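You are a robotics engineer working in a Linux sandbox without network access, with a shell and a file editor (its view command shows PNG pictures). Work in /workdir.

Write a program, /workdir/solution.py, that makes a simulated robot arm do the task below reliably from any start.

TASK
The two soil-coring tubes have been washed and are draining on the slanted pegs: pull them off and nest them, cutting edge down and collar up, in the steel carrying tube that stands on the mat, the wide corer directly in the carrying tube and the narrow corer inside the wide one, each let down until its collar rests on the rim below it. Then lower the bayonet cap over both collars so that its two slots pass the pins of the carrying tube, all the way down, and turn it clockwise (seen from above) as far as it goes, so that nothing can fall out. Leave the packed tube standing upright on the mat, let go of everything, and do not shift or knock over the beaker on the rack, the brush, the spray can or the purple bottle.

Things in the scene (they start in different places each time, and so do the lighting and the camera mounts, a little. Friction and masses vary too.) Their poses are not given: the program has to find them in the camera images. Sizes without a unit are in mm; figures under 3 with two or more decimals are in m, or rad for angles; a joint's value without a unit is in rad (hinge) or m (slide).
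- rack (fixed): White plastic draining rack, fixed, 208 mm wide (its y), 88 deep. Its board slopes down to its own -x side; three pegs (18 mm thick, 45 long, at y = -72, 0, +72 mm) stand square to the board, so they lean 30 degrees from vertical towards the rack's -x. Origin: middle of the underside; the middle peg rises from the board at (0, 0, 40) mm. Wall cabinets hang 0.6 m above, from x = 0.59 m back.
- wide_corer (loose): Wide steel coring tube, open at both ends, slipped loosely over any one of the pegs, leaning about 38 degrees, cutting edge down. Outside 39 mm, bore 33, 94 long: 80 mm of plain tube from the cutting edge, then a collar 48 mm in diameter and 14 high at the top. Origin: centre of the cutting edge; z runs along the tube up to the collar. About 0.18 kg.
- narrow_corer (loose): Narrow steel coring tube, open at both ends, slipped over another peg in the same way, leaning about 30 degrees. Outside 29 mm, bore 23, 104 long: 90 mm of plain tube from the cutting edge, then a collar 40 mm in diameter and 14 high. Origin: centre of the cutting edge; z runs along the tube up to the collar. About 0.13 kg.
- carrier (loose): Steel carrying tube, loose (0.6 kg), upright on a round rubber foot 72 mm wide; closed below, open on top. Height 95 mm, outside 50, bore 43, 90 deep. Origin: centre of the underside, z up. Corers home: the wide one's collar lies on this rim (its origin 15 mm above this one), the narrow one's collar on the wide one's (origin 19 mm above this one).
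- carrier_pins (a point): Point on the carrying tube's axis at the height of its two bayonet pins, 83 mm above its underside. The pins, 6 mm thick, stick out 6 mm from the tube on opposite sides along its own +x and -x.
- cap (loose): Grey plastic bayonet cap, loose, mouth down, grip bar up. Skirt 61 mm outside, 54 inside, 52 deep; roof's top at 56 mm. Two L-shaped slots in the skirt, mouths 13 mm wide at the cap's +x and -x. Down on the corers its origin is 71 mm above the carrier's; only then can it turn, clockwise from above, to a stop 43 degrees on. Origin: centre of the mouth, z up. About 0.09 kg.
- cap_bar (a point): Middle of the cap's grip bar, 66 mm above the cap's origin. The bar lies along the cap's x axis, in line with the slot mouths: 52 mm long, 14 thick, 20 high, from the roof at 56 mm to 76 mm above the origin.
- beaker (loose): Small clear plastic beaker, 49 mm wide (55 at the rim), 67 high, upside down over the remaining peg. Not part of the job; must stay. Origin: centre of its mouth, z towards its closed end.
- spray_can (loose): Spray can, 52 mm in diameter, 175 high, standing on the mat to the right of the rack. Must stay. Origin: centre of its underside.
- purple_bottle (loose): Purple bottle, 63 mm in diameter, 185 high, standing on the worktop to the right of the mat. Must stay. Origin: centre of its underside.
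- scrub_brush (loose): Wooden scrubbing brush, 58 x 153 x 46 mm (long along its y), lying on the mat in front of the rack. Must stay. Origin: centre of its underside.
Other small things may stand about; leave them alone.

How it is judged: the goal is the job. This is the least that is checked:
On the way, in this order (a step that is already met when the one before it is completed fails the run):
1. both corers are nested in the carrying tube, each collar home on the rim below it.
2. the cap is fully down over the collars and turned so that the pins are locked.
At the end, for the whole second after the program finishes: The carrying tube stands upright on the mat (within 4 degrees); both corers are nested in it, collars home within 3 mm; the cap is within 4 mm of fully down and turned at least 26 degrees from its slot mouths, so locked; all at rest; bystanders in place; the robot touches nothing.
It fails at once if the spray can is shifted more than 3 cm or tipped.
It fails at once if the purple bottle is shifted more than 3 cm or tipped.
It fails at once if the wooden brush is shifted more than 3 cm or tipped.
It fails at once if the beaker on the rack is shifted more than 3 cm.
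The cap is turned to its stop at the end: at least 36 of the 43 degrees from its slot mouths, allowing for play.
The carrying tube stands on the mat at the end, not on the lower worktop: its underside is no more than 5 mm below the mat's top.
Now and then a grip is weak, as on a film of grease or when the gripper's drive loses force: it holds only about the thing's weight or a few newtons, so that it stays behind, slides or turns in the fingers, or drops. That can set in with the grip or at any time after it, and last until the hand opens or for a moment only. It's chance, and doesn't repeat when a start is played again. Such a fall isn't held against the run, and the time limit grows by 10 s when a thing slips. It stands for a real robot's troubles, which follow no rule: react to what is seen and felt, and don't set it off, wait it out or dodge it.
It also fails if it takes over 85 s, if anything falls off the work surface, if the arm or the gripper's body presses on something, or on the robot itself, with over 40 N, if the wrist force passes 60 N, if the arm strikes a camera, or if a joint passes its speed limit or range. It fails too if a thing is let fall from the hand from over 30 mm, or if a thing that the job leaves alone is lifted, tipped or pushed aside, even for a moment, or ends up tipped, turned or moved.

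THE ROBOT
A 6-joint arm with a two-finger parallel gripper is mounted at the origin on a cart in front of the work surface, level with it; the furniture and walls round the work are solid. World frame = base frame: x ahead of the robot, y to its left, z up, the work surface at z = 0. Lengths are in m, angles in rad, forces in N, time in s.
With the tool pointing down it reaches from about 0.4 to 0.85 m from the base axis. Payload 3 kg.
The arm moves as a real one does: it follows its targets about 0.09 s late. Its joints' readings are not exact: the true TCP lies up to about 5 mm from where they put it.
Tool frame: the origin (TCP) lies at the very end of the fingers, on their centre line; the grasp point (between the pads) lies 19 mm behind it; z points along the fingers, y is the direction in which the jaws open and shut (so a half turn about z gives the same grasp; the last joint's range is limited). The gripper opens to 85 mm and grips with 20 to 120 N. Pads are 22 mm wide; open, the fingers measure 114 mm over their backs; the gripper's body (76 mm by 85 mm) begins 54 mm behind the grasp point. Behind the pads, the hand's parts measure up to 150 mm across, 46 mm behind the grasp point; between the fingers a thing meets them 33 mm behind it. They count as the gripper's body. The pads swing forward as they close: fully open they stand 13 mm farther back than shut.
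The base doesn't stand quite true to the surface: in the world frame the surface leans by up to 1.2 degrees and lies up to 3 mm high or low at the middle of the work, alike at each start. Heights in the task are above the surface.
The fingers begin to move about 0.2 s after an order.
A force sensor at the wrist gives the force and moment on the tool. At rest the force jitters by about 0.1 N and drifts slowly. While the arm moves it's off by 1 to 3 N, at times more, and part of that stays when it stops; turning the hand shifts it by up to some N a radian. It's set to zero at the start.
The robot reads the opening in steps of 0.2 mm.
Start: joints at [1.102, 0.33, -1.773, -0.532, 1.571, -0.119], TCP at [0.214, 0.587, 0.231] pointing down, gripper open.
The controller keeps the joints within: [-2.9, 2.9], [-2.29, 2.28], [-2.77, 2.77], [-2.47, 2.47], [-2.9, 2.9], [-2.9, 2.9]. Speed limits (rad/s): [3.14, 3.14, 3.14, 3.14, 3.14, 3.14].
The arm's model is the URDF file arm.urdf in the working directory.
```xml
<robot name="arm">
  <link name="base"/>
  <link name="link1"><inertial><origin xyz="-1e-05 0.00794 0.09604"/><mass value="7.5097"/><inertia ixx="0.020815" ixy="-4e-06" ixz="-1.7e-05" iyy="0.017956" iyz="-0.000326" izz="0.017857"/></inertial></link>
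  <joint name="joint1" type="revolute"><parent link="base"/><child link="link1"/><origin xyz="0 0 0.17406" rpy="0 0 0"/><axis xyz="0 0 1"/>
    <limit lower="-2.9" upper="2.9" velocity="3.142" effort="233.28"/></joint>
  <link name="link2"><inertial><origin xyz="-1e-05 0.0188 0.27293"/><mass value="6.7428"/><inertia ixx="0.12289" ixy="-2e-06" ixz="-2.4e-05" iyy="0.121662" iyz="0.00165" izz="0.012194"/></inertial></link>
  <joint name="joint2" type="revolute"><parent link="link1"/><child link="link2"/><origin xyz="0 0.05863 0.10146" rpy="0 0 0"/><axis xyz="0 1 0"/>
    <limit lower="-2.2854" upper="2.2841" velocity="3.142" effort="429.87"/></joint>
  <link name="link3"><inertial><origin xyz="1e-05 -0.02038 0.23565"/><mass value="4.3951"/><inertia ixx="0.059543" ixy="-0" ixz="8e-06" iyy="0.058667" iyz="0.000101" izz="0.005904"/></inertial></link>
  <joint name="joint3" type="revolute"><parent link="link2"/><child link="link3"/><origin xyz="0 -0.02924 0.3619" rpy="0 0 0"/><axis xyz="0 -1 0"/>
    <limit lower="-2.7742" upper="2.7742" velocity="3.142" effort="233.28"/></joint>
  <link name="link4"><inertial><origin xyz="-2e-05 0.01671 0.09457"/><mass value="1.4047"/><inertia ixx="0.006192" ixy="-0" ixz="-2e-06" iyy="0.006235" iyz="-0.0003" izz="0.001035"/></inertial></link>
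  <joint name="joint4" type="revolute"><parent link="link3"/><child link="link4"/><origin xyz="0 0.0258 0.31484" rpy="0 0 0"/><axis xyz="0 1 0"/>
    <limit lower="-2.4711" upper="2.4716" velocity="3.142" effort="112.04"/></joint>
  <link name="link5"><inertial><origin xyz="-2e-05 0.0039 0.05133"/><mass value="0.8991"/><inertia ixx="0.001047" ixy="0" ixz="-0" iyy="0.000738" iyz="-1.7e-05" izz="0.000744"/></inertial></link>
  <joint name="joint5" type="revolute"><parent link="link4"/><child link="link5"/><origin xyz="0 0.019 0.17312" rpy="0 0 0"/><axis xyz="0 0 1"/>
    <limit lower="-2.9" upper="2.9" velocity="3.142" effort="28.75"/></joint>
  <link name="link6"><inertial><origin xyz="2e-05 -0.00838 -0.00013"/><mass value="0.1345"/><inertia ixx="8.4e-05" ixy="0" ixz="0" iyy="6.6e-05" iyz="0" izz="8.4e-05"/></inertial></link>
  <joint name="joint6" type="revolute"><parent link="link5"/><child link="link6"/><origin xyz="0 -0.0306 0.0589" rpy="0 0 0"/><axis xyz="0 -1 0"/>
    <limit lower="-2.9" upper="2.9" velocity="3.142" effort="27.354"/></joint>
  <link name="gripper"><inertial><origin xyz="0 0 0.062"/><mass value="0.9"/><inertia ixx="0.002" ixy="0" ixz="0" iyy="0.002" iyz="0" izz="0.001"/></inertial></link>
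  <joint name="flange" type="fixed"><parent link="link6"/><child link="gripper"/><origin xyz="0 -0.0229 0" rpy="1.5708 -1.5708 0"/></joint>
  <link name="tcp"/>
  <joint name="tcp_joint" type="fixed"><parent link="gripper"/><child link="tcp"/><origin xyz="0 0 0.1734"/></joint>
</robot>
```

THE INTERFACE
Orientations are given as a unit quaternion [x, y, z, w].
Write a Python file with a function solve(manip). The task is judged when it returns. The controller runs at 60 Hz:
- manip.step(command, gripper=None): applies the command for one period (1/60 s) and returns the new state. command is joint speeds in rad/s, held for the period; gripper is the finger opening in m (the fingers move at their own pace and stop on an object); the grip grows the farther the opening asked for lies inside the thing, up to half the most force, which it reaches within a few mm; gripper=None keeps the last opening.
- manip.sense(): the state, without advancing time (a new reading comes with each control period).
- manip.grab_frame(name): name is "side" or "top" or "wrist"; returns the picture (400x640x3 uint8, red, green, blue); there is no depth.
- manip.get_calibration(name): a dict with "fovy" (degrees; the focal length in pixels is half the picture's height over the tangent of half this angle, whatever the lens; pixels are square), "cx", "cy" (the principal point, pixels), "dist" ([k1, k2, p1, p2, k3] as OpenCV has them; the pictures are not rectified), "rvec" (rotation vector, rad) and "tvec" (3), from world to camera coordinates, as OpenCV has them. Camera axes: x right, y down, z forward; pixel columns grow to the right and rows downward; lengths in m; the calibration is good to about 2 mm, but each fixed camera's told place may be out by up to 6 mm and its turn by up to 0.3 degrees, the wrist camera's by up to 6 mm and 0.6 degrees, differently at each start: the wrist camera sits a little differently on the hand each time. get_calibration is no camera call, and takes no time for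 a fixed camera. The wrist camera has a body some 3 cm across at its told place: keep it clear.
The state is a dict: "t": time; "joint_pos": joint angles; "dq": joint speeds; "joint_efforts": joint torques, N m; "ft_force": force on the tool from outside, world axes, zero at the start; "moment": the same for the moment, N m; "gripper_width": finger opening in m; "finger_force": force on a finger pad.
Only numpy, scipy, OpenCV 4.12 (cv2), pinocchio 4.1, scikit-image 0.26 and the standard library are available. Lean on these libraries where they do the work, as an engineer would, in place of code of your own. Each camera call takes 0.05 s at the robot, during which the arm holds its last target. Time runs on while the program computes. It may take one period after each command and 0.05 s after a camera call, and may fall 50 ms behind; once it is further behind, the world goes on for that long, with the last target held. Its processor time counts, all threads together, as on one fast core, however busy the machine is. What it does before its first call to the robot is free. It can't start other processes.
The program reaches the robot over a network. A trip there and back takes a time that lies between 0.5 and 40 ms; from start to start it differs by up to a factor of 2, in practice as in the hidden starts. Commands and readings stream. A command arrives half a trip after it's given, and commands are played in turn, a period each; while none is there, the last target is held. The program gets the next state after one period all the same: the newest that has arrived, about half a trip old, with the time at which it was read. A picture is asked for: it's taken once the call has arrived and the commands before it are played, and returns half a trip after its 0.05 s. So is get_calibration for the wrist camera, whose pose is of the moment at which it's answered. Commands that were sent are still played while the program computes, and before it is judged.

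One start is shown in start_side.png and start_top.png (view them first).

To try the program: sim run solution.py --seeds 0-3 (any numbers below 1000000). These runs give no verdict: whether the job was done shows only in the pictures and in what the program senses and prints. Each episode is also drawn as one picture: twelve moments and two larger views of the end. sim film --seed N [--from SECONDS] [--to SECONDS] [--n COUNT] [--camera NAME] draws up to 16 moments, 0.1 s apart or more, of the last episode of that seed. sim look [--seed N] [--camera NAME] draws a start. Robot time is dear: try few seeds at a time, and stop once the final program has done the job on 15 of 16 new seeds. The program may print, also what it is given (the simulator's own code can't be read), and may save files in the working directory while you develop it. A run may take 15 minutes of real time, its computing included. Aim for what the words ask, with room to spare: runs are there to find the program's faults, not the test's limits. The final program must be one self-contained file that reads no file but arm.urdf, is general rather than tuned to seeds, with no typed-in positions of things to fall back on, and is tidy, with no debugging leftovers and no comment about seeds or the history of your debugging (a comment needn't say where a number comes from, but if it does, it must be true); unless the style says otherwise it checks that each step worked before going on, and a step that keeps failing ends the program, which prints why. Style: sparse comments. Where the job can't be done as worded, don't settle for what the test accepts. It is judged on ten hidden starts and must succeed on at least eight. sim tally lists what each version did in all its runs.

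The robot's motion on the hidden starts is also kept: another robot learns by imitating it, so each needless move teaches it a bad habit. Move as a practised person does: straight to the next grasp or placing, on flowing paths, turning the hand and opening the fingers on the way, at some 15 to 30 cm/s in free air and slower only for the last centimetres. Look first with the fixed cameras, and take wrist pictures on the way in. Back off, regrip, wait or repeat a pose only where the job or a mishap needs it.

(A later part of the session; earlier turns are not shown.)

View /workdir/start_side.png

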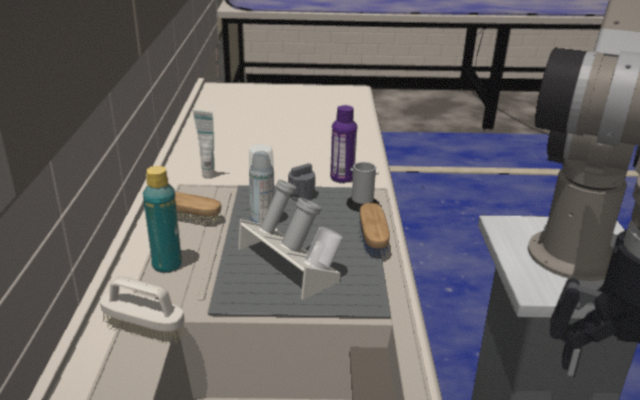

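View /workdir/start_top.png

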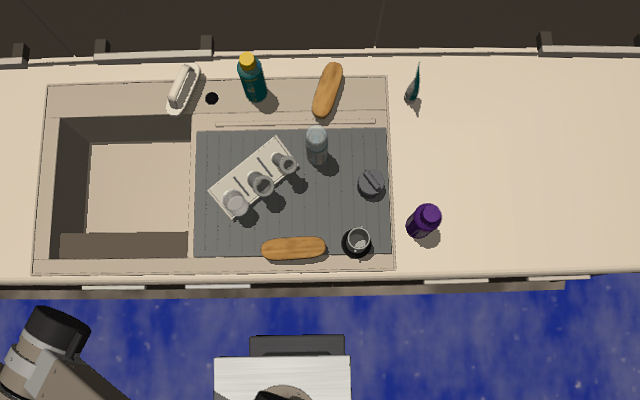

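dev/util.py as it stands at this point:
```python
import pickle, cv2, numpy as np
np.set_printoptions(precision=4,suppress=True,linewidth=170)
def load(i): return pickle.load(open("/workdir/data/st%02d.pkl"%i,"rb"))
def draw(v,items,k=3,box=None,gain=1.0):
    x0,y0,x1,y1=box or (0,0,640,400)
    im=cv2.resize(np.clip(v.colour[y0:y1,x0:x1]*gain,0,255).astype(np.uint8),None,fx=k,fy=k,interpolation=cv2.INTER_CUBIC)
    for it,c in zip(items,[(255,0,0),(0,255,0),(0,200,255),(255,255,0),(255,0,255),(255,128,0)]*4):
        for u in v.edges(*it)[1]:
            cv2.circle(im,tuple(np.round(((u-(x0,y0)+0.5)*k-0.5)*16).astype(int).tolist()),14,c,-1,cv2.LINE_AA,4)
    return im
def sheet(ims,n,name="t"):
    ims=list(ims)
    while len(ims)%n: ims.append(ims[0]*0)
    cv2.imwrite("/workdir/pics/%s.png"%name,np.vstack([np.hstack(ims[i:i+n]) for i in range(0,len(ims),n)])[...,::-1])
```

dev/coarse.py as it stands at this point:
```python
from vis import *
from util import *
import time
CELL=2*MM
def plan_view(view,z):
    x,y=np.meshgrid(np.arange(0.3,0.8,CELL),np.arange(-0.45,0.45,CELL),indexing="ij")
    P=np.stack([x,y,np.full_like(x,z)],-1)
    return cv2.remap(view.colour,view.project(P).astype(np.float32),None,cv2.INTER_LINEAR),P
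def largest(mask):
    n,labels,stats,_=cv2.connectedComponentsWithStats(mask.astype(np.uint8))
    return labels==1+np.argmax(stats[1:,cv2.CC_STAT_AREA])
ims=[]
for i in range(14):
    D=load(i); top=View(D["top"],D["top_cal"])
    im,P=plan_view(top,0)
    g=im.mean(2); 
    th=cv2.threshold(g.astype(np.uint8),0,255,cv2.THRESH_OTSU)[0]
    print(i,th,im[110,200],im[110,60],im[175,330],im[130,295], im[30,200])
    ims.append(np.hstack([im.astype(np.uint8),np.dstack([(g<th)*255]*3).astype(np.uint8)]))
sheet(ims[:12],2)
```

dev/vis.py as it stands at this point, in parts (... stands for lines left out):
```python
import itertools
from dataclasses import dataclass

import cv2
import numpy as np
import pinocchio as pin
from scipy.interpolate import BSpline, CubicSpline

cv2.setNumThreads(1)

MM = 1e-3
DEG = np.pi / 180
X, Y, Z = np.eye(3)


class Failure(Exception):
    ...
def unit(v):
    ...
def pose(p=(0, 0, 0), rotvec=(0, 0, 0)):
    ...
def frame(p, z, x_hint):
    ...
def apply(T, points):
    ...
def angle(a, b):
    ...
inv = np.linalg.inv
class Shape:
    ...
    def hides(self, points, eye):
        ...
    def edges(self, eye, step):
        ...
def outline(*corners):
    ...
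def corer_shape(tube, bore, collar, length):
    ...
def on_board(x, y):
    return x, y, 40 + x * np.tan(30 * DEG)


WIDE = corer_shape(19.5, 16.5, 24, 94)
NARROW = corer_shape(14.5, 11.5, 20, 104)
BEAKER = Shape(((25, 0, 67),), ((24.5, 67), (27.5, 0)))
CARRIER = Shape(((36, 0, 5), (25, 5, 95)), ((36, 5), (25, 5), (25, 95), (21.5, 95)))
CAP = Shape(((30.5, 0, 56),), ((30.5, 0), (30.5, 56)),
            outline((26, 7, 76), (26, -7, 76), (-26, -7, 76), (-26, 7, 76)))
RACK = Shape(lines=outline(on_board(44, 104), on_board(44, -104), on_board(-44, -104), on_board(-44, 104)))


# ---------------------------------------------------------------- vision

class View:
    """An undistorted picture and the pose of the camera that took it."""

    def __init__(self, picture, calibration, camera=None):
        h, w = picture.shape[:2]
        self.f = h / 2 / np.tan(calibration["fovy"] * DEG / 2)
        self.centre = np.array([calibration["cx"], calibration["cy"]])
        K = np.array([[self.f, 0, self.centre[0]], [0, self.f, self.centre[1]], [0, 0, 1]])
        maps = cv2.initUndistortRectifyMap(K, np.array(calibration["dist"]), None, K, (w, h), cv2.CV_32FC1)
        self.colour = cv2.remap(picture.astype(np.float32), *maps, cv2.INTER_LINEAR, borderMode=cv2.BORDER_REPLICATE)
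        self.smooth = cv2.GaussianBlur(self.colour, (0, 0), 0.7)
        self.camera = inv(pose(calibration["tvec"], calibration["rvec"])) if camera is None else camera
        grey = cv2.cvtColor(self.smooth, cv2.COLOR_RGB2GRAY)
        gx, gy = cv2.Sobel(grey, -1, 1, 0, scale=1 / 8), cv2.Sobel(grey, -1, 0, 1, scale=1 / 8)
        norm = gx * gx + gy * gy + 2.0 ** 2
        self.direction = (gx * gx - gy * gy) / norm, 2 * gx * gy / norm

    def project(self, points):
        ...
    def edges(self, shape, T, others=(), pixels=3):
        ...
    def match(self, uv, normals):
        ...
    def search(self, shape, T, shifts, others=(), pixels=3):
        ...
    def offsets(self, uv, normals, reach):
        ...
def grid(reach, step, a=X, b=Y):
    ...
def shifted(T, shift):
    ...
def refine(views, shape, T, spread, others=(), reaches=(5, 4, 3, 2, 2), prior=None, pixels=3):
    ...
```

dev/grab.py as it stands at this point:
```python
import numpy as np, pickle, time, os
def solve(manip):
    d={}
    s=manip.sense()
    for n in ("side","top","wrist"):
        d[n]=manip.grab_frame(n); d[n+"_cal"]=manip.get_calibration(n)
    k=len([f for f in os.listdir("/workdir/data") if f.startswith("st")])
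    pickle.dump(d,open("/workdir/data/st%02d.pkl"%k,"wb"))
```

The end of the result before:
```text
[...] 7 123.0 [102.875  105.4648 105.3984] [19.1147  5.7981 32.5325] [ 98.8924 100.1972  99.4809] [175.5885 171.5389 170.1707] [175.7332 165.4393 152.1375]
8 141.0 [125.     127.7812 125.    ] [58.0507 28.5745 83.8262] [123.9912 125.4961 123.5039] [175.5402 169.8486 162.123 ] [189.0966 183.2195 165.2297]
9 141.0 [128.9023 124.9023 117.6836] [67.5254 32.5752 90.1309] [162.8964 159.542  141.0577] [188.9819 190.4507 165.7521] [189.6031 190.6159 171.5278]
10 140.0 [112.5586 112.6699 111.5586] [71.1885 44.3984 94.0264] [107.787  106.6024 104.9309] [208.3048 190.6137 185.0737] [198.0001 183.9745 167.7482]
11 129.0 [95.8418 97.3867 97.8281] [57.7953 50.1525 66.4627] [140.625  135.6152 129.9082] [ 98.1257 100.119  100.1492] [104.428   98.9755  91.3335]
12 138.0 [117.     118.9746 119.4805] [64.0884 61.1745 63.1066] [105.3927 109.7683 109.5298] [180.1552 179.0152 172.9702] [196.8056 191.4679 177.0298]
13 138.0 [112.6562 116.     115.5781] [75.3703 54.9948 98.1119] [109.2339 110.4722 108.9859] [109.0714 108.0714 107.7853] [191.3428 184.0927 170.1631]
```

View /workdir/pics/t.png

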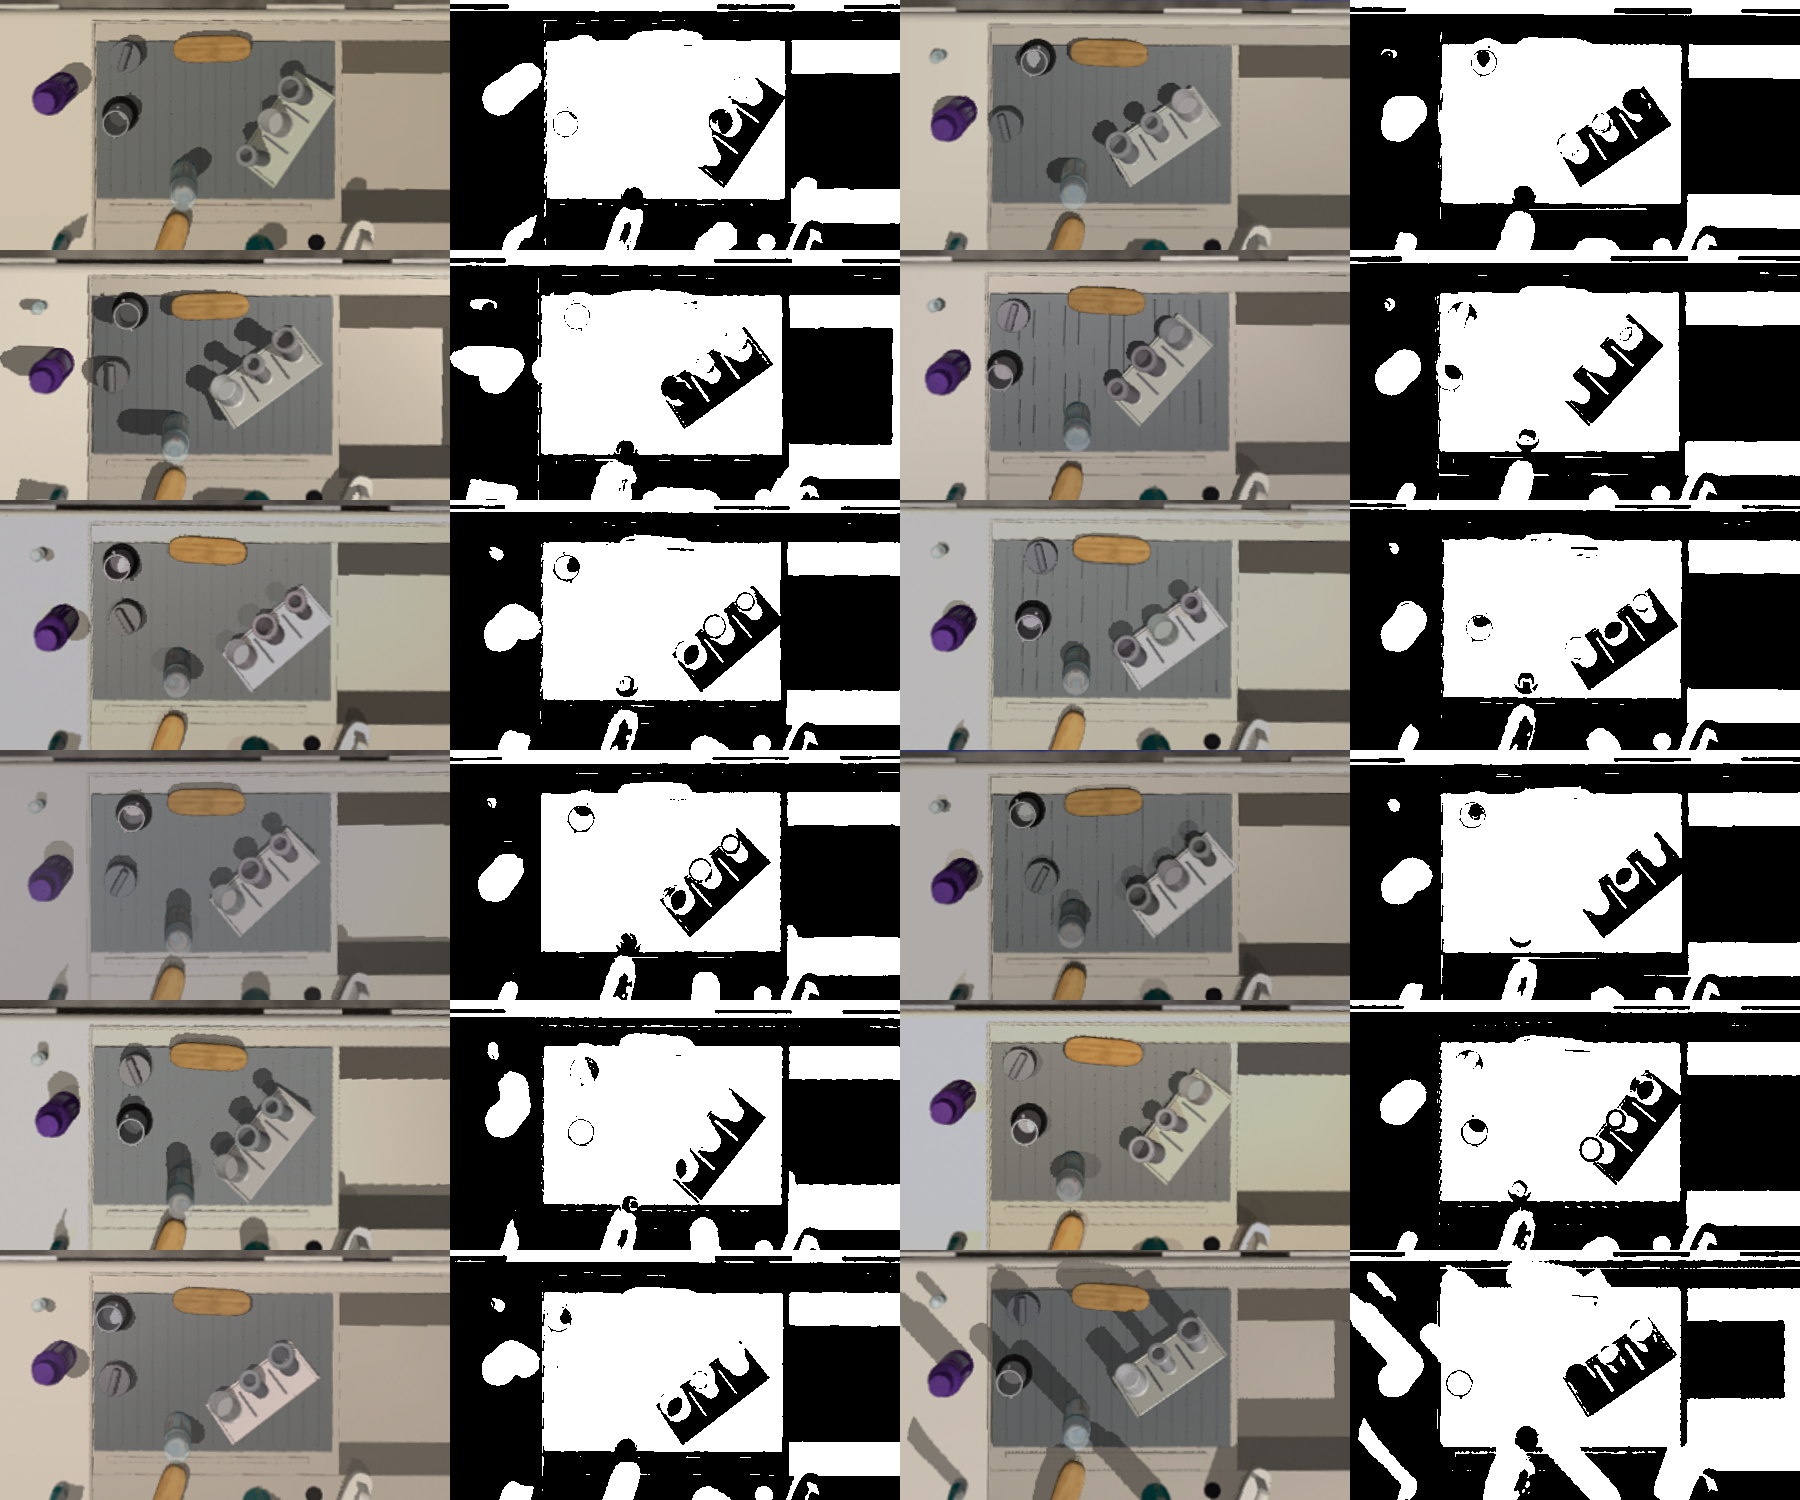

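```bash
cd /workdir/dev; cat >> vis.py <<'E'


def scan(view, shape, poses, height, count, cell=2.5 * MM, size=0.125):
    """The best places within the arm's reach for the shape in any of the poses, by template matching."""
    x, y = np.meshgrid(np.arange(0.2, 0.85, cell), np.arange(-0.45, 0.45, cell))
    pixels = view.project(np.dstack([x, y, np.full_like(x, height)])).astype(np.float32)
    plan = cv2.remap(cv2.cvtColor(view.smooth, cv2.COLOR_RGB2GRAY), pixels, None, cv2.INTER_LINEAR)
    field = cv2.GaussianBlur(np.dstack(edge_directions(plan)), (0, 0), 0.8)
    middle, eye, half = np.array([x.mean(), y.mean(), 0]), view.camera[:3, 3], int(size / cell)
    scores = []
    for T in poses:
        T = shifted(T, middle)
        body, tangents = shape.edges(apply(inv(T), eye), cell)
        a, b = (apply(T, p) - eye for p in (body, body + MM * tangents))
        a, b = ((eye + p * (height - eye[2]) / p[:, 2:] - middle)[:, :2] for p in (a, b))
        (col, row), (tx, ty) = np.round(a / cell + half).astype(int).T, unit(b - a).T
        template = np.zeros((2 * half + 1, 2 * half + 1, 2), np.float32)
        np.add.at(template, (row, col), np.c_[ty * ty - tx * tx, -2 * tx * ty] / len(a))
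        scores.append(cv2.matchTemplate(field, template, cv2.TM_CCORR))
    best, which = np.max(scores, 0), np.argmax(scores, 0)
    found = []
    for row, col in peak_local_max(best, min_distance=4, num_peaks=count, exclude_border=False):
        found.append(shifted(poses[which[row, col]], [x[0, col + half], y[row + half, 0], 0]))
    return found


def settle(view, shape, T, reach, step, others=(), axes=(X, Y)):
    """Slide the shape to where it matches best; returns the pose and the match."""
    shifts = grid(reach, step, *axes)
    scores = view.search(shape, T, shifts, others)
    return shifted(T, shifts[np.argmax(scores)]), scores.max()


def yawed(yaw, z=0):
    return pose((0, 0, z), yaw * Z)


def on_peg(rack, peg, shape):
    lean, sag = (38 * DEG, 2 * MM) if shape is WIDE else (30 * DEG, -2.5 * MM) if shape is NARROW else (30 * DEG, 0)
    return rack @ pose((0, 72 * MM * peg, 40 * MM), -30 * DEG * Y) @ pose((sag, 0, 0), (30 * DEG - lean) * Y)


FLAT = np.array([10 * MM, 10 * MM, 0, 0, 0, 0.2])


def evidence(top, side, shape, T):
    T, above = settle(top, shape, T, 6 * MM, 1.5 * MM)
    return T, above + settle(side, shape, T, 15 * MM, 2 * MM, axes=side.camera[:3, :2].T)[1]


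def survey(top, side):
    """First estimates of the poses, from the fixed cameras."""
    options = []
    for T in scan(top, RACK, [yawed(a) for a in np.arange(-90, 90, 5) * DEG], 40 * MM, 3):
        T, _ = refine([top], RACK, T, FLAT, reaches=(4, 3, 2))
        options.append((top.search(RACK, T, np.zeros((1, 3)))[0], T))
    print([round(float(o[0]),2) for o in options])
    rack = max(options, key=lambda o: o[0])[1]
    fits = {(peg, k): evidence(top, side, shape, on_peg(rack, peg, shape))
            for peg in (-1, 0, 1) for k, shape in enumerate((WIDE, NARROW, BEAKER))}
    orders=sorted(itertools.permutations((-1, 0, 1)), key=lambda o: -sum(fits[p, k][1] for k, p in enumerate(o)))
    print([(o,round(float(sum(fits[p, k][1] for k, p in enumerate(o))),2)) for o in orders[:3]])
    order = orders[0]
    wide, narrow, beaker = (fits[p, k][0] for k, p in enumerate(order))
    c=[evidence(top, side, CARRIER, T) for T in scan(top, CARRIER, [np.eye(4)], 95 * MM, 6, size=0.07)]
    carrier = max(c, key=lambda o: o[1])[0]
    print(np.sort([o[1] for o in c])[::-1][:3])
    c=[evidence(top, side, CAP, T) for T in scan(top, CAP, [yawed(a) for a in np.arange(-90, 90, 12) * DEG], 60 * MM, 8, size=0.06) if np.linalg.norm((T-carrier)[:2,3])>0.05]
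    cap = max(c, key=lambda o: o[1])[0]
    print(np.sort([o[1] for o in c])[::-1][:3])
    return dict(rack=rack, wide=wide, narrow=narrow, beaker=beaker, carrier=carrier, cap=cap)
E
python - <<'E'
s=open("vis.py").read()
s=s.replace('''        grey = cv2.cvtColor(self.smooth, cv2.COLOR_RGB2GRAY)
        gx, gy = cv2.Sobel(grey, -1, 1, 0, scale=1 / 8), cv2.Sobel(grey, -1, 0, 1, scale=1 / 8)
        norm = gx * gx + gy * gy + 2.0 ** 2
        self.direction = (gx * gx - gy * gy) / norm, 2 * gx * gy / norm
''','''        self.direction = edge_directions(cv2.cvtColor(self.smooth, cv2.COLOR_RGB2GRAY))
''')
s=s.replace('''class View:''','''def edge_directions(grey):
    """Cosine and sine of twice the gradient's angle, fading out where the gradient is faint."""
    gx, gy = cv2.Sobel(grey, -1, 1, 0, scale=1 / 8), cv2.Sobel(grey, -1, 0, 1, scale=1 / 8)
    norm = gx * gx + gy * gy + 2.5 ** 2
    return (gx * gx - gy * gy) / norm, 2 * gx * gy / norm


class View:''')
s=s.replace("CubicSpline\n","CubicSpline\nfrom skimage.feature import peak_local_max\n",1)
open("vis.py","w").write(s)
E
cat > coarse.py <<'E'
from vis import *
from util import *
import time
ims=[];im2=[]
for i in range(14):
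    D=load(i); t=time.process_time(); top=View(D["top"],D["top_cal"]); side=View(D["side"],D["side_cal"])
    S=survey(top,side); print(i,"time",time.process_time()-t,S["rack"][:2,3],np.arctan2(S["rack"][1,0],S["rack"][0,0])/DEG,S["carrier"][:2,3],S["cap"][:2,3])
    items=list(zip((RACK,WIDE,NARROW,BEAKER,CARRIER,CAP),S.values()))
    ims.append(draw(top,items,3,(180,115,410,275))); im2.append(draw(side,items,3,(200,140,400,320)))
sheet(ims[2:],3); sheet(im2[2:11],3,"s")
E
python coarse.py
```

View /workdir/pics/t.png

```text
[0.63, 0.51, 0.46]
[((1, -1, 0), 3.54), ((0, -1, 1), 3.01), ((-1, 1, 0), 2.91)]
[1.3991 0.8644 0.6623]
[1.2389 0.6921 0.5931]
0 time 0.32286586800000006 [0.545  0.1108] 56.01724411864222 [ 0.5275 -0.209 ] [ 0.41   -0.1935]
[0.72, 0.57, 0.44]
[((-1, 0, 1), 3.3), ((0, -1, 1), 2.91), ((1, 0, -1), 2.71)]
[1.261  0.9013 0.6038]
[1.1368 0.784  0.7237]
1 time 0.3145552140000001 [0.5589 0.0684] 34.47204669088723 [ 0.411 -0.174] [ 0.5415 -0.235 ]
[0.65, 0.63, 0.45]
[((1, 0, -1), 3.17), ((0, 1, -1), 3.06), ((-1, 0, 1), 2.57)]
[1.2629 0.8591 0.614 ]
[1.1813 0.9354 0.6382]
2 time 0.31460392400000003 [0.5411 0.0726] 36.245653824098476 [ 0.4195 -0.1885] [ 0.541 -0.22 ]
[0.58, 0.66, 0.54]
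[((0, -1, 1), 3.3), ((-1, 0, 1), 2.97), ((1, -1, 0), 2.82)]
[1.2506 0.8616 0.6958]
[1.3935 1.0319 0.9518]
3 time 0.3118703300000001 [0.5281 0.0601] 47.72569043529187 [ 0.5335 -0.239 ] [ 0.428 -0.218]
[0.65, 0.61, 0.44]
[((0, 1, -1), 3.55), ((1, 0, -1), 3.08), ((-1, 1, 0), 2.93)]
[1.4209 0.8569 0.6689]
[1.3556 0.7792 0.6549]
4 time 0.3028275360000001 [0.5623 0.0949] 40.616623255779395 [ 0.4215 -0.205 ] [ 0.529 -0.198]
[0.76, 0.62, 0.48]
[((-1, 1, 0), 3.31), ((0, 1, -1), 2.89), ((1, -1, 0), 2.74)]
[1.3169 0.9115 0.8012]
[1.2495 0.792  0.7798]
5 time 0.308952396 [0.5638 0.0809] 35.663462729638944 [ 0.5335 -0.184 ] [ 0.4045 -0.1625]
[0.66, 0.62, 0.46]
[((0, 1, -1), 3.41), ((1, 0, -1), 2.91), ((-1, 1, 0), 2.83)]
[1.33   0.8433 0.6639]
[1.2061 0.7033 0.5887]
6 time 0.3046599090000002 [0.5503 0.0698] 43.024031399292475 [ 0.4225 -0.183 ] [ 0.5515 -0.2045]
[0.66, 0.62, 0.5]
[((-1, 1, 0), 3.48), ((1, -1, 0), 3.06), ((0, 1, -1), 3.04)]
[1.2877 0.8385 0.8264]
[1.1961 0.9258 0.7763]
7 time 0.3030149959999999 [0.5565 0.1018] 39.649629440694426 [ 0.4175 -0.1955] [ 0.5435 -0.168 ]
[0.53, 0.59, 0.49]
[((0, 1, -1), 0.55), ((1, 0, -1), 0.53), ((0, -1, 1), 0.52)]
[1.301  1.0027 0.7972]
[1.198  0.8357 0.7744]
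8 time 0.307131193 [0.4038 0.3201] -0.23958032048000746 [ 0.5415 -0.1815] [ 0.4295 -0.1795]
[0.7, 0.63, 0.48]
[((-1, 0, 1), 3.36), ((0, -1, 1), 2.98), ((1, 0, -1), 2.77)]
[1.1471 0.8608 0.715 ]
[1.4049 0.7607 0.7542]
9 time 0.3068105520000004 [0.5397 0.104 ] 52.26093412565173 [ 0.5415 -0.193 ] [ 0.424 -0.206]
[0.66, 0.61, 0.47]
[((1, 0, -1), 3.11), ((0, 1, -1), 2.74), ((-1, 0, 1), 2.61)]
[1.4041 0.8211 0.7052]
[1.0419 0.7467 0.7224]
10 time 0.2987866189999995 [0.5713 0.0652] 37.52132898934583 [ 0.425 -0.223] [ 0.55   -0.2205]
[0.67, 0.43, 0.48]
[((1, 0, -1), 3.01), ((0, 1, -1), 2.86), ((-1, 1, 0), 2.47)]
[1.1734 0.7603 0.7353]
[0.7967 0.6795 0.5682]
11 time 0.307644303 [0.5215 0.0801] 34.873423020991844 [ 0.542  -0.2215] [ 0.408  -0.1985]
[0.64, 0.6, 0.48]
[((-1, 1, 0), 3.47), ((1, -1, 0), 3.02), ((0, 1, -1), 2.92)]
[1.4399 0.8583 0.852 ]
[1.3408 0.7453 0.7116]
12 time 0.29999192199999936 [0.5371 0.1072] 38.15910292100203 [ 0.4125 -0.1995] [ 0.534  -0.2215]
[0.66, 0.58, 0.53]
[((-1, 0, 1), 3.52), ((1, 0, -1), 2.97), ((0, -1, 1), 2.95)]
[1.3913 0.7199 0.674 ]
[1.209  0.8644 0.8301]
13 time 0.30857014399999994 [0.5722 0.1005] 40.258695258904524 [ 0.544  -0.2165] [ 0.4215 -0.195 ]
```

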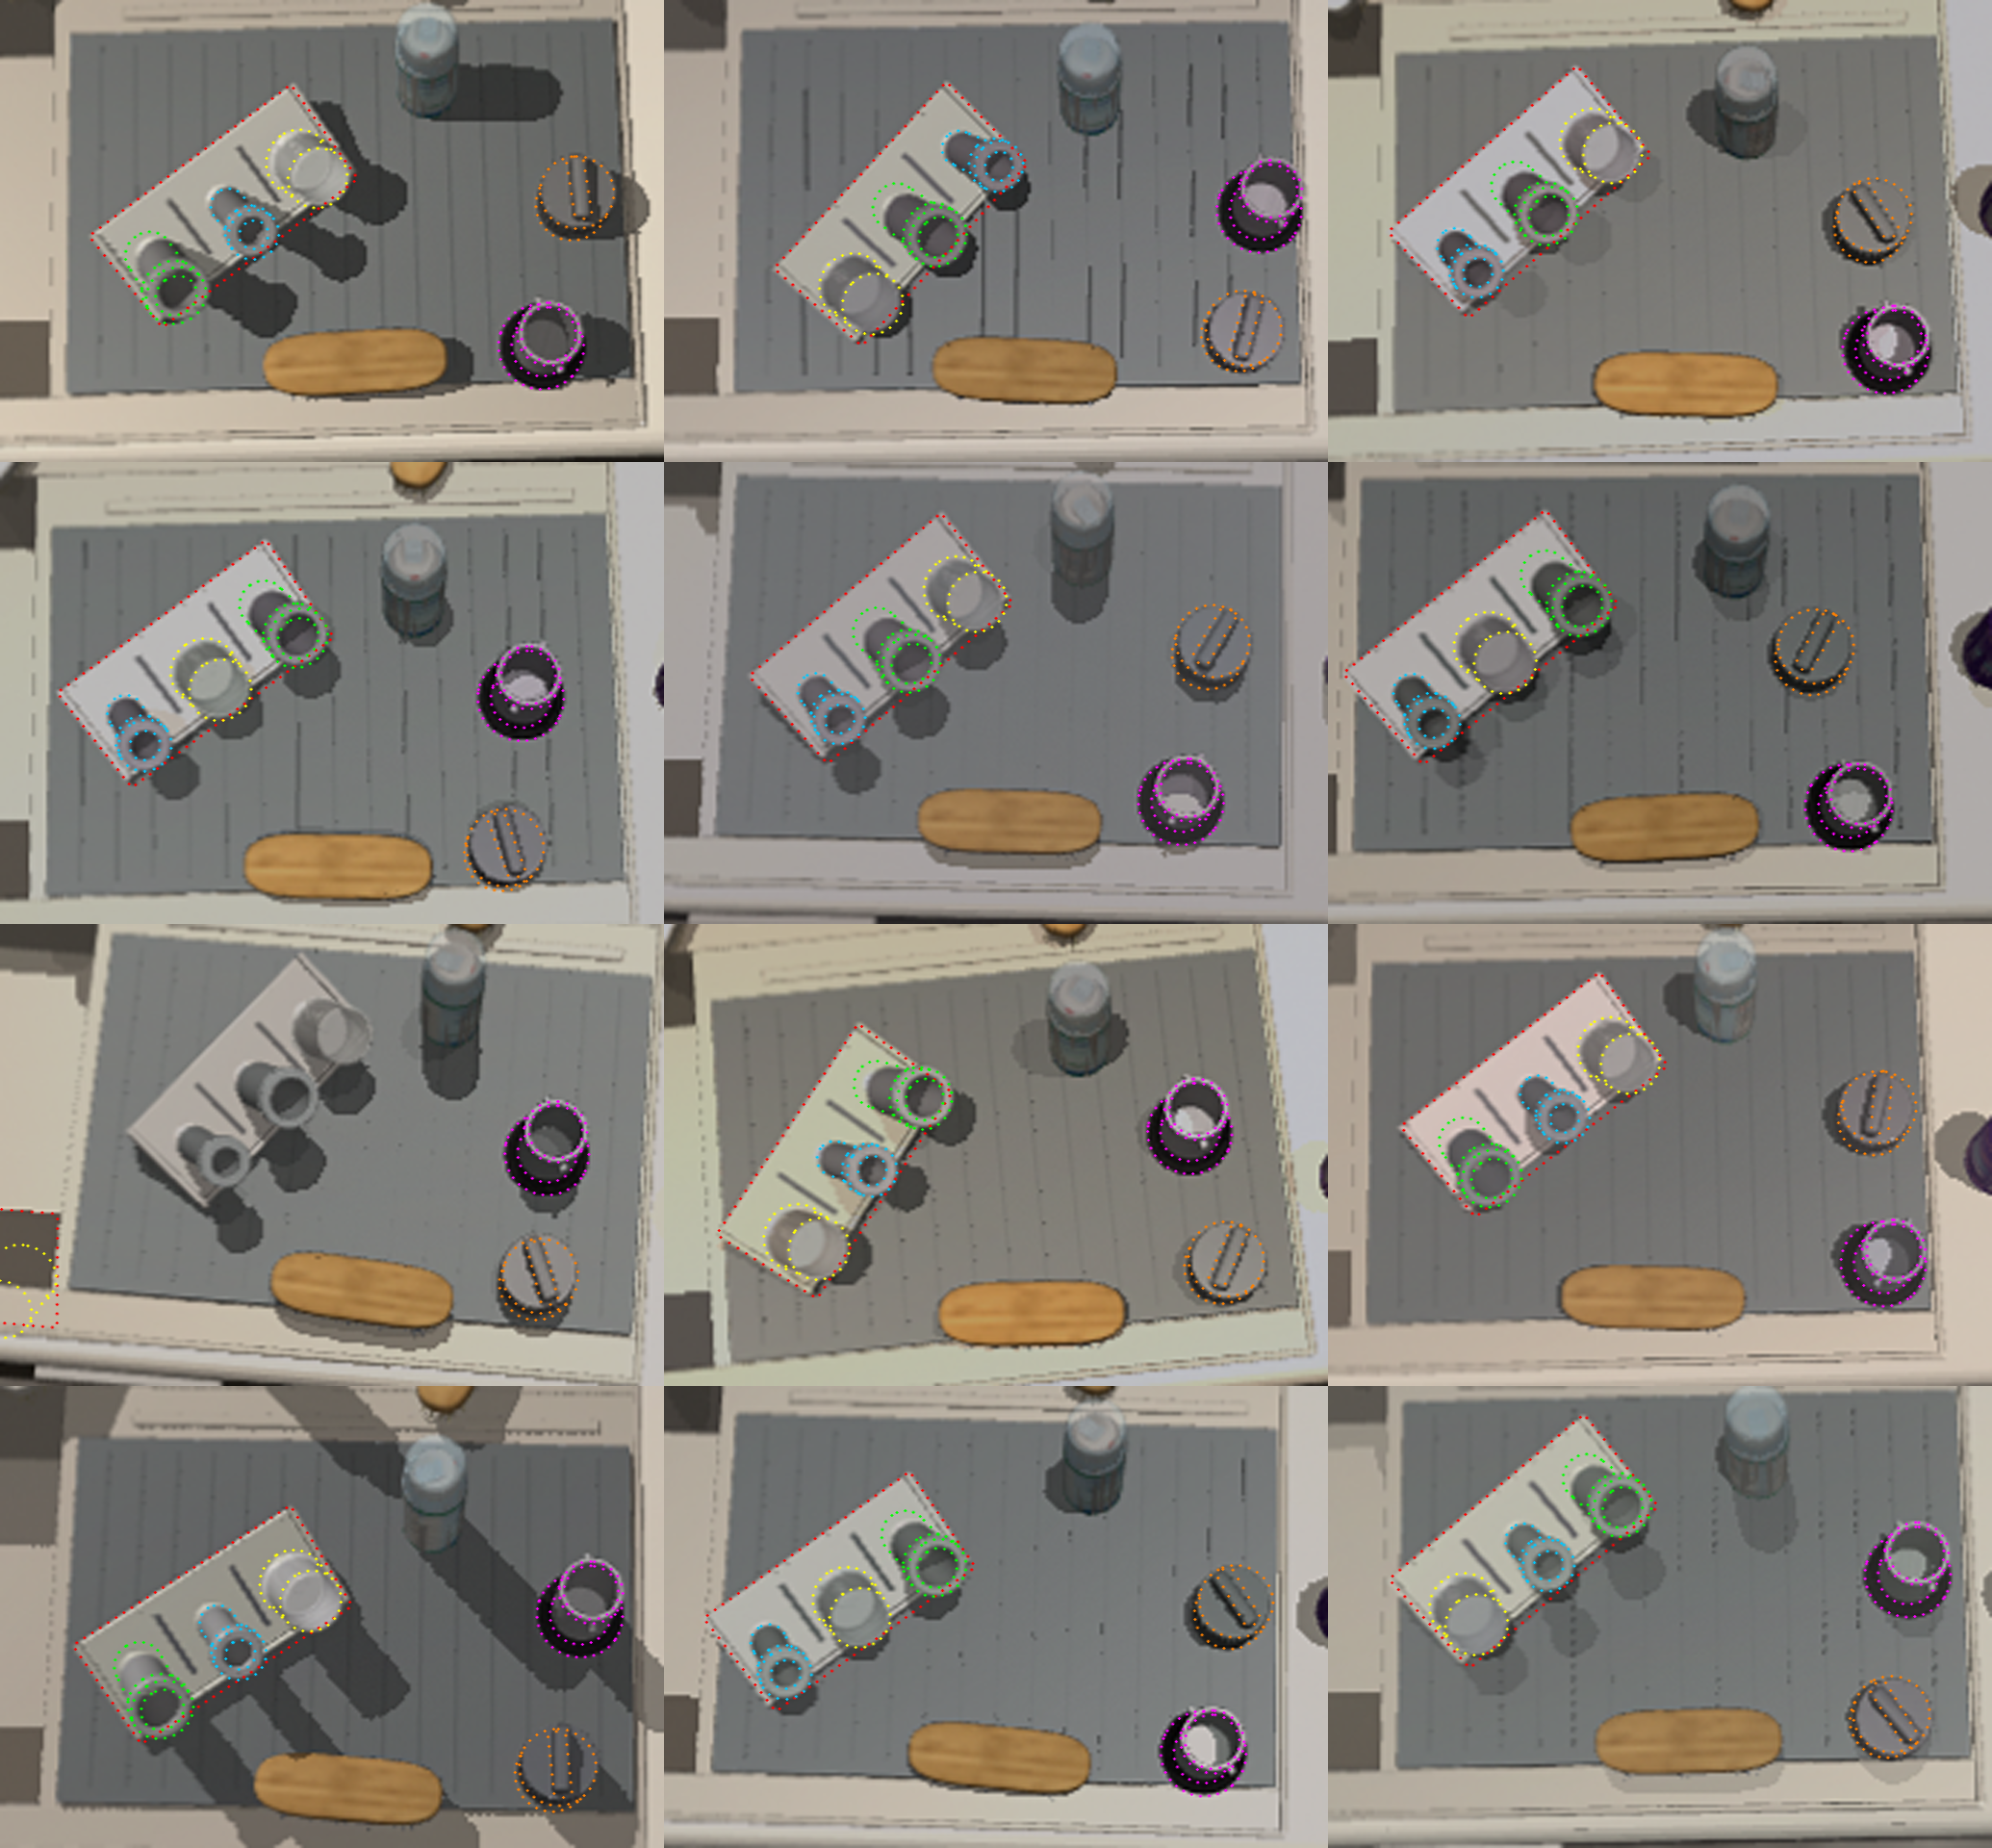

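```bash
cd /workdir/dev; python - <<'E'
s=open("vis.py").read()
s=s.replace("BSpline, CubicSpline","BSpline, CubicHermiteSpline, CubicSpline")
s=s.replace("on_board(-44, 104)))","on_board(-44, 104))\n             + tuple((on_board(-30, y), on_board(25, y)) for y in (-38, -34, 34, 38)))")
s=s.replace("RACK, T, np.zeros((1, 3)))[0], T))","RACK, T, np.zeros((1, 3)))[0]+evidence(top,side,WIDE,on_peg(T,0,WIDE))[1], T))")
s=s.replace("(38 * DEG, 2 * MM)","(37 * DEG, -2 * MM)")
open("vis.py","w").write(s)
E
cat > arm.py <<'E'
from vis import *
# ---------------------------------------------------------------- arm

RATE = 60
MODEL = pin.buildModelFromUrdf("/workdir/arm.urdf")
DATA = MODEL.createData()
TCP = MODEL.getFrameId("tcp")


def fk(q):
    pin.framesForwardKinematics(MODEL, DATA, q)
    return DATA.oMf[TCP].homogeneous


def ik(T, q):
    for _ in range(40):
        error = pin.log6(inv(fk(q)) @ T).vector
        if np.abs(error).max() < 1e-5:
            break
        J = pin.computeFrameJacobian(MODEL, DATA, q, TCP, pin.LOCAL)
        step = np.linalg.solve(J.T @ J + 1e-6 * np.eye(6), J.T @ error)
        q = q + step / max(1, np.abs(step).max() / 0.4)
    return q


def joint_room(q):
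    return np.minimum(q - MODEL.lowerPositionLimit, MODEL.upperPositionLimit - q).min()


def curve(poses, count):
    """Poses along a smooth curve that has the given poses as its control points."""
    poses = np.array(poses)
    u = np.linspace(0, len(poses) - 2 if len(poses) > 2 else 1, count)
    degree = min(2, len(poses) - 1)
    knots = np.r_[[0] * degree, np.arange(u[-1] + 1), [u[-1]] * degree]
    quats = Rotation.from_matrix(poses[:, :3, :3]).as_quat()
    quats[1:] *= np.cumprod(np.sign((quats[1:] * quats[:-1]).sum(1)))[:, None]
    values = BSpline(knots, np.c_[poses[:, :3, 3], quats], degree)(u)
    out = np.tile(np.eye(4), (count, 1, 1))
    out[:, :3, 3], out[:, :3, :3] = values[:, :3], Rotation.from_quat(values[:, 3:]).as_matrix()
    return out


class Arm:
    def __init__(self, manip):
        self.manip = manip
        self.state = manip.sense()
        self.q = np.array(self.state["joint_pos"])
        self.speed = 0.0
        self.opening = None

    @property
    def target(self):
        return fk(self.q)

    @property
    def actual(self):
        return fk(np.array(self.state["joint_pos"]))

    def step(self, q=None):
        q = self.q if q is None else q
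        self.state = self.manip.step((q - self.q) * RATE, gripper=self.opening)
        self.q = q

    def wait(self, seconds):
        self.speed = 0.0
        for _ in range(round(seconds * RATE)):
            self.step()

    def move(self, poses, grip=np.eye(4), speed=0.28, end_speed=0.0, accel=0.7, guard=None):
        """Carry the frame `grip` of the hand along a curve through the control poses; False if the guard stops it."""
        path = curve([self.target @ grip, *poses], 12 * len(poses) + 4)
        joints = [self.q]
        for T in path[1:] @ inv(grip):
            joints.append(ik(T, joints[-1]))
        if joint_room(np.array(joints)) < 0.02:
            raise Failure("the way lies outside the arm's range")
        legs = np.diff(np.c_[path[:, :3, 3], 0.05 * np.array(joints)], axis=0)
        ds = np.maximum(np.linalg.norm(legs[:, :3], axis=1), 3 * np.abs(legs[:, 3:]).max(1)) + 1e-7
        bend = np.linalg.norm(np.diff(legs / ds[:, None], axis=0), axis=1) * 2 / (ds[1:] + ds[:-1])
        v = np.r_[self.speed, np.minimum(speed, np.sqrt(1.5 * accel / (bend + 1e-6))), end_speed]
        for i in range(len(ds)):
            v[i + 1] = min(v[i + 1], np.sqrt(v[i] ** 2 + 2 * accel * ds[i]))
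        for i in reversed(range(len(ds))):
            v[i] = min(v[i], np.sqrt(v[i + 1] ** 2 + 2 * accel * ds[i]))
        s, t = np.r_[0, np.cumsum(ds)], np.r_[0, np.cumsum(2 * ds / (v[1:] + v[:-1]))]
        ticks = np.linspace(0, t[-1], int(np.ceil(t[-1] * RATE)) + 1)[1:]
        for q in CubicSpline(s, joints)(CubicHermiteSpline(t, s, v)(ticks)):
            self.step(q)
            if guard and guard():
                self.speed = 0.0
                return False
        self.speed = v[-1]
        return True
E
sed -i 's/^from skimage.feature/from scipy.spatial.transform import Rotation\nfrom skimage.feature/' vis.py
cat > rec.py <<'E'
import pickle, os, numpy as np, time
class Rec:
    def __init__(s,m): s.m=m; s.log=[]; s.pics=[]; s.notes=[]; s.cal={}
    def sense(s): return s.m.sense()
    def step(s,c,gripper=None):
        st=s.m.step(c,gripper=gripper); s.log.append((np.array(c),gripper,st)); return st
    def grab_frame(s,n):
        a=s.m.sense(); p=s.m.grab_frame(n); s.pics.append(dict(name=n,pic=p,before=a,after=s.m.sense(),k=len(s.log))); return p
    def get_calibration(s,n):
        c=s.m.get_calibration(n); s.cal.setdefault(n,c); return c
    def save(s,pre):
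        k=len([f for f in os.listdir("/workdir/data") if f.startswith(pre)])
        pickle.dump(dict(log=s.log,pics=s.pics,notes=s.notes,cal=s.cal),open("/workdir/data/%s%03d.pkl"%(pre,k),"wb")); print("saved",pre,k)
E
cat > explore.py <<'E'
import sys; sys.path.insert(0,"/workdir/dev")
from arm import *
from rec import Rec
def solve(m):
    m=Rec(m)
    try: run(m)
    finally: m.save("ex")
def run(m):
    A=Arm(m)
    top,side,w=(View(m.grab_frame(n),m.get_calibration(n)) for n in ("top","side","wrist"))
    S=survey(top,side); m.notes.append(S)
    C=S["wide"]; G=frame(apply(C,0.085*Z),-C[:3,2],S["rack"][:3,0])@pose(rotvec=-20*DEG*Y)
    print(G)
    A.opening=0.062
    A.move([G@pose(-0.16*Z),G@pose(-0.07*Z)],end_speed=0.05); m.grab_frame("wrist")
    A.move([G@pose(-0.045*Z)],speed=0.05);A.wait(0.4); m.grab_frame("wrist")
    A.move([G@pose((0,0.03,-0.09),(0,0,0.7))]);A.wait(0.4); m.grab_frame("wrist")
    C=S["narrow"]; G=frame(apply(C,0.095*Z),-C[:3,2],S["rack"][:3,0])@pose(rotvec=-20*DEG*Y)
    A.opening=0.054
    A.move([G@pose(-0.09*Z),G@pose(-0.045*Z)]);A.wait(0.4); m.grab_frame("wrist")
    H=frame(S["carrier"][:3,3]+0.19*Z,-Z,X)@pose(rotvec=-20*DEG*Y)
    A.move([G@pose(-0.13*Z),shifted(H,0.06*Z),H]);A.wait(0.4); m.grab_frame("wrist")
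    A.opening=0.03
    H=frame(S["cap"][:3,3]+0.16*Z,-Z,S["cap"][:3,0])
    A.move([shifted(H,0.06*Z),H]);A.wait(0.4); m.grab_frame("wrist")
E
python coarse.py | grep time; cd ..; sim run dev/explore.py --seeds 0-1
```

```text
0 time 0.30603207999999993 [0.4865 0.1504] 55.88099512516152 [ 0.5275 -0.209 ] [ 0.41   -0.1935]
1 time 0.28957035500000017 [0.5593 0.0679] 34.52219225566136 [ 0.411 -0.174] [ 0.5415 -0.235 ]
2 time 0.2834121460000001 [0.5421 0.0713] 36.221323000959295 [ 0.4195 -0.1885] [ 0.541 -0.22 ]
3 time 0.27797380699999996 [0.5273 0.0608] 47.69753748197415 [ 0.5335 -0.239 ] [ 0.428 -0.218]
4 time 0.28381400700000015 [0.5623 0.095 ] 40.5823310936718 [ 0.4215 -0.205 ] [ 0.529 -0.198]
5 time 0.28345657699999993 [0.5639 0.0809] 35.69083797203789 [ 0.5335 -0.184 ] [ 0.4045 -0.1625]
6 time 0.2902672759999998 [0.5507 0.0694] 42.971720574899166 [ 0.4225 -0.183 ] [ 0.5515 -0.2045]
7 time 0.28844422299999994 [0.556  0.1023] 39.6269086720826 [ 0.4175 -0.1955] [ 0.5435 -0.168 ]
8 time 0.28568513000000006 [0.5749 0.0694] 51.8187674732317 [ 0.5415 -0.1815] [ 0.4295 -0.1795]
9 time 0.2941425529999999 [0.5961 0.0603] 52.00236912941836 [ 0.5415 -0.193 ] [ 0.424 -0.206]
10 time 0.2895385560000001 [0.5711 0.0653] 37.57801940347908 [ 0.425 -0.223] [ 0.55   -0.2205]
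11 time 0.28516658800000005 [0.5216 0.0799] 34.891939631999996 [ 0.542  -0.2215] [ 0.408  -0.1985]
12 time 0.2903456369999997 [0.5805 0.0523] 38.53504204123789 [ 0.4125 -0.1995] [ 0.534  -0.2215]
13 time 0.29795341799999964 [0.6173 0.0475] 40.353617841285924 [ 0.544  -0.2165] [ 0.4215 -0.195 ]
seed 0: ran (12.06 s, 0.42 s of it while the program computed)
  peaks (forces smoothed over 0.04 s; joint_speed as a share of its limit): {'wrist_N': 1.62, 'joint_speed': 0.49}
  printed:
    [1.53, 1.06, 1.34]
    [((-1, 0, 1), 3.29), ((0, -1, 1), 2.92), ((1, 0, -1), 2.71)]
    [1.26481672 0.8793169  0.66023113]
    [1.13336311 0.78528978 0.72344726]
    [[ 7.87890303e-01  5.66749166e-01  2.40882239e-01  5.62517444e-01]
     [ 5.41984922e-01 -8.23890395e-01  1.65701420e-01 -1.83628090e-02]
     [ 2.92371705e-01  2.85660384e-13 -9.56304756e-01  1.06884018e-01]
     [ 0.00000000e+00  0.00000000e+00  0.00000000e+00  1.00000000e+00]]
    saved ex 1
seed 1: stopped at 2.96 s: the program stopped with an error, or used up its computing time (2.96 s, 0.41 s of it while the program computed)
  peaks (forces smoothed over 0.04 s; joint_speed as a share of its limit): {'wrist_N': 1.22, 'joint_speed': 0.34}
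  printed:
    Traceback (most recent call last):
      File "/workdir/dev/explore.py", line 6, in solve
        try: run(m)
             ~~~^^^
      File "/workdir/dev/explore.py", line 16, in run
        A.move([G@pose(-0.045*Z)],speed=0.05);A.wait(0.4); m.grab_frame("wrist")
        ~~~~~~^^^^^^^^^^^^^^^^^^^^^^^^^^^^^^^
      File "/workdir/dev/arm.py", line 77, in move
        raise Failure("the way lies outside the arm's range")
    vis.Failure: the way lies outside the arm's range
    [1.35, 1.02, 1.44]
    [((1, 0, -1), 2.58), ((0, 1, -1), 2.47), ((0, -1, 1), 2.21)]
    [1.39648152 0.87430008 0.64781481]
    [1.24028612 0.69088752 0.59413815]
    [[ 5.36368927e-01  8.27899437e-01  1.63984438e-01  3.95652418e-01]
     [ 7.91724169e-01 -5.60876566e-01  2.42054370e-01  1.49947879e-01]
     [ 2.92371705e-01  7.36161132e-13 -9.56304756e-01  1.06884018e-01]
     [ 0.00000000e+00  0.00000000e+00  0.00000000e+00  1.00000000e+00]]
    saved ex 0
seed 0 drawn, picture: /workdir/pics/film_16_0.png
seed 1 drawn, picture: /workdir/pics/film_16_1.png
2 run
```

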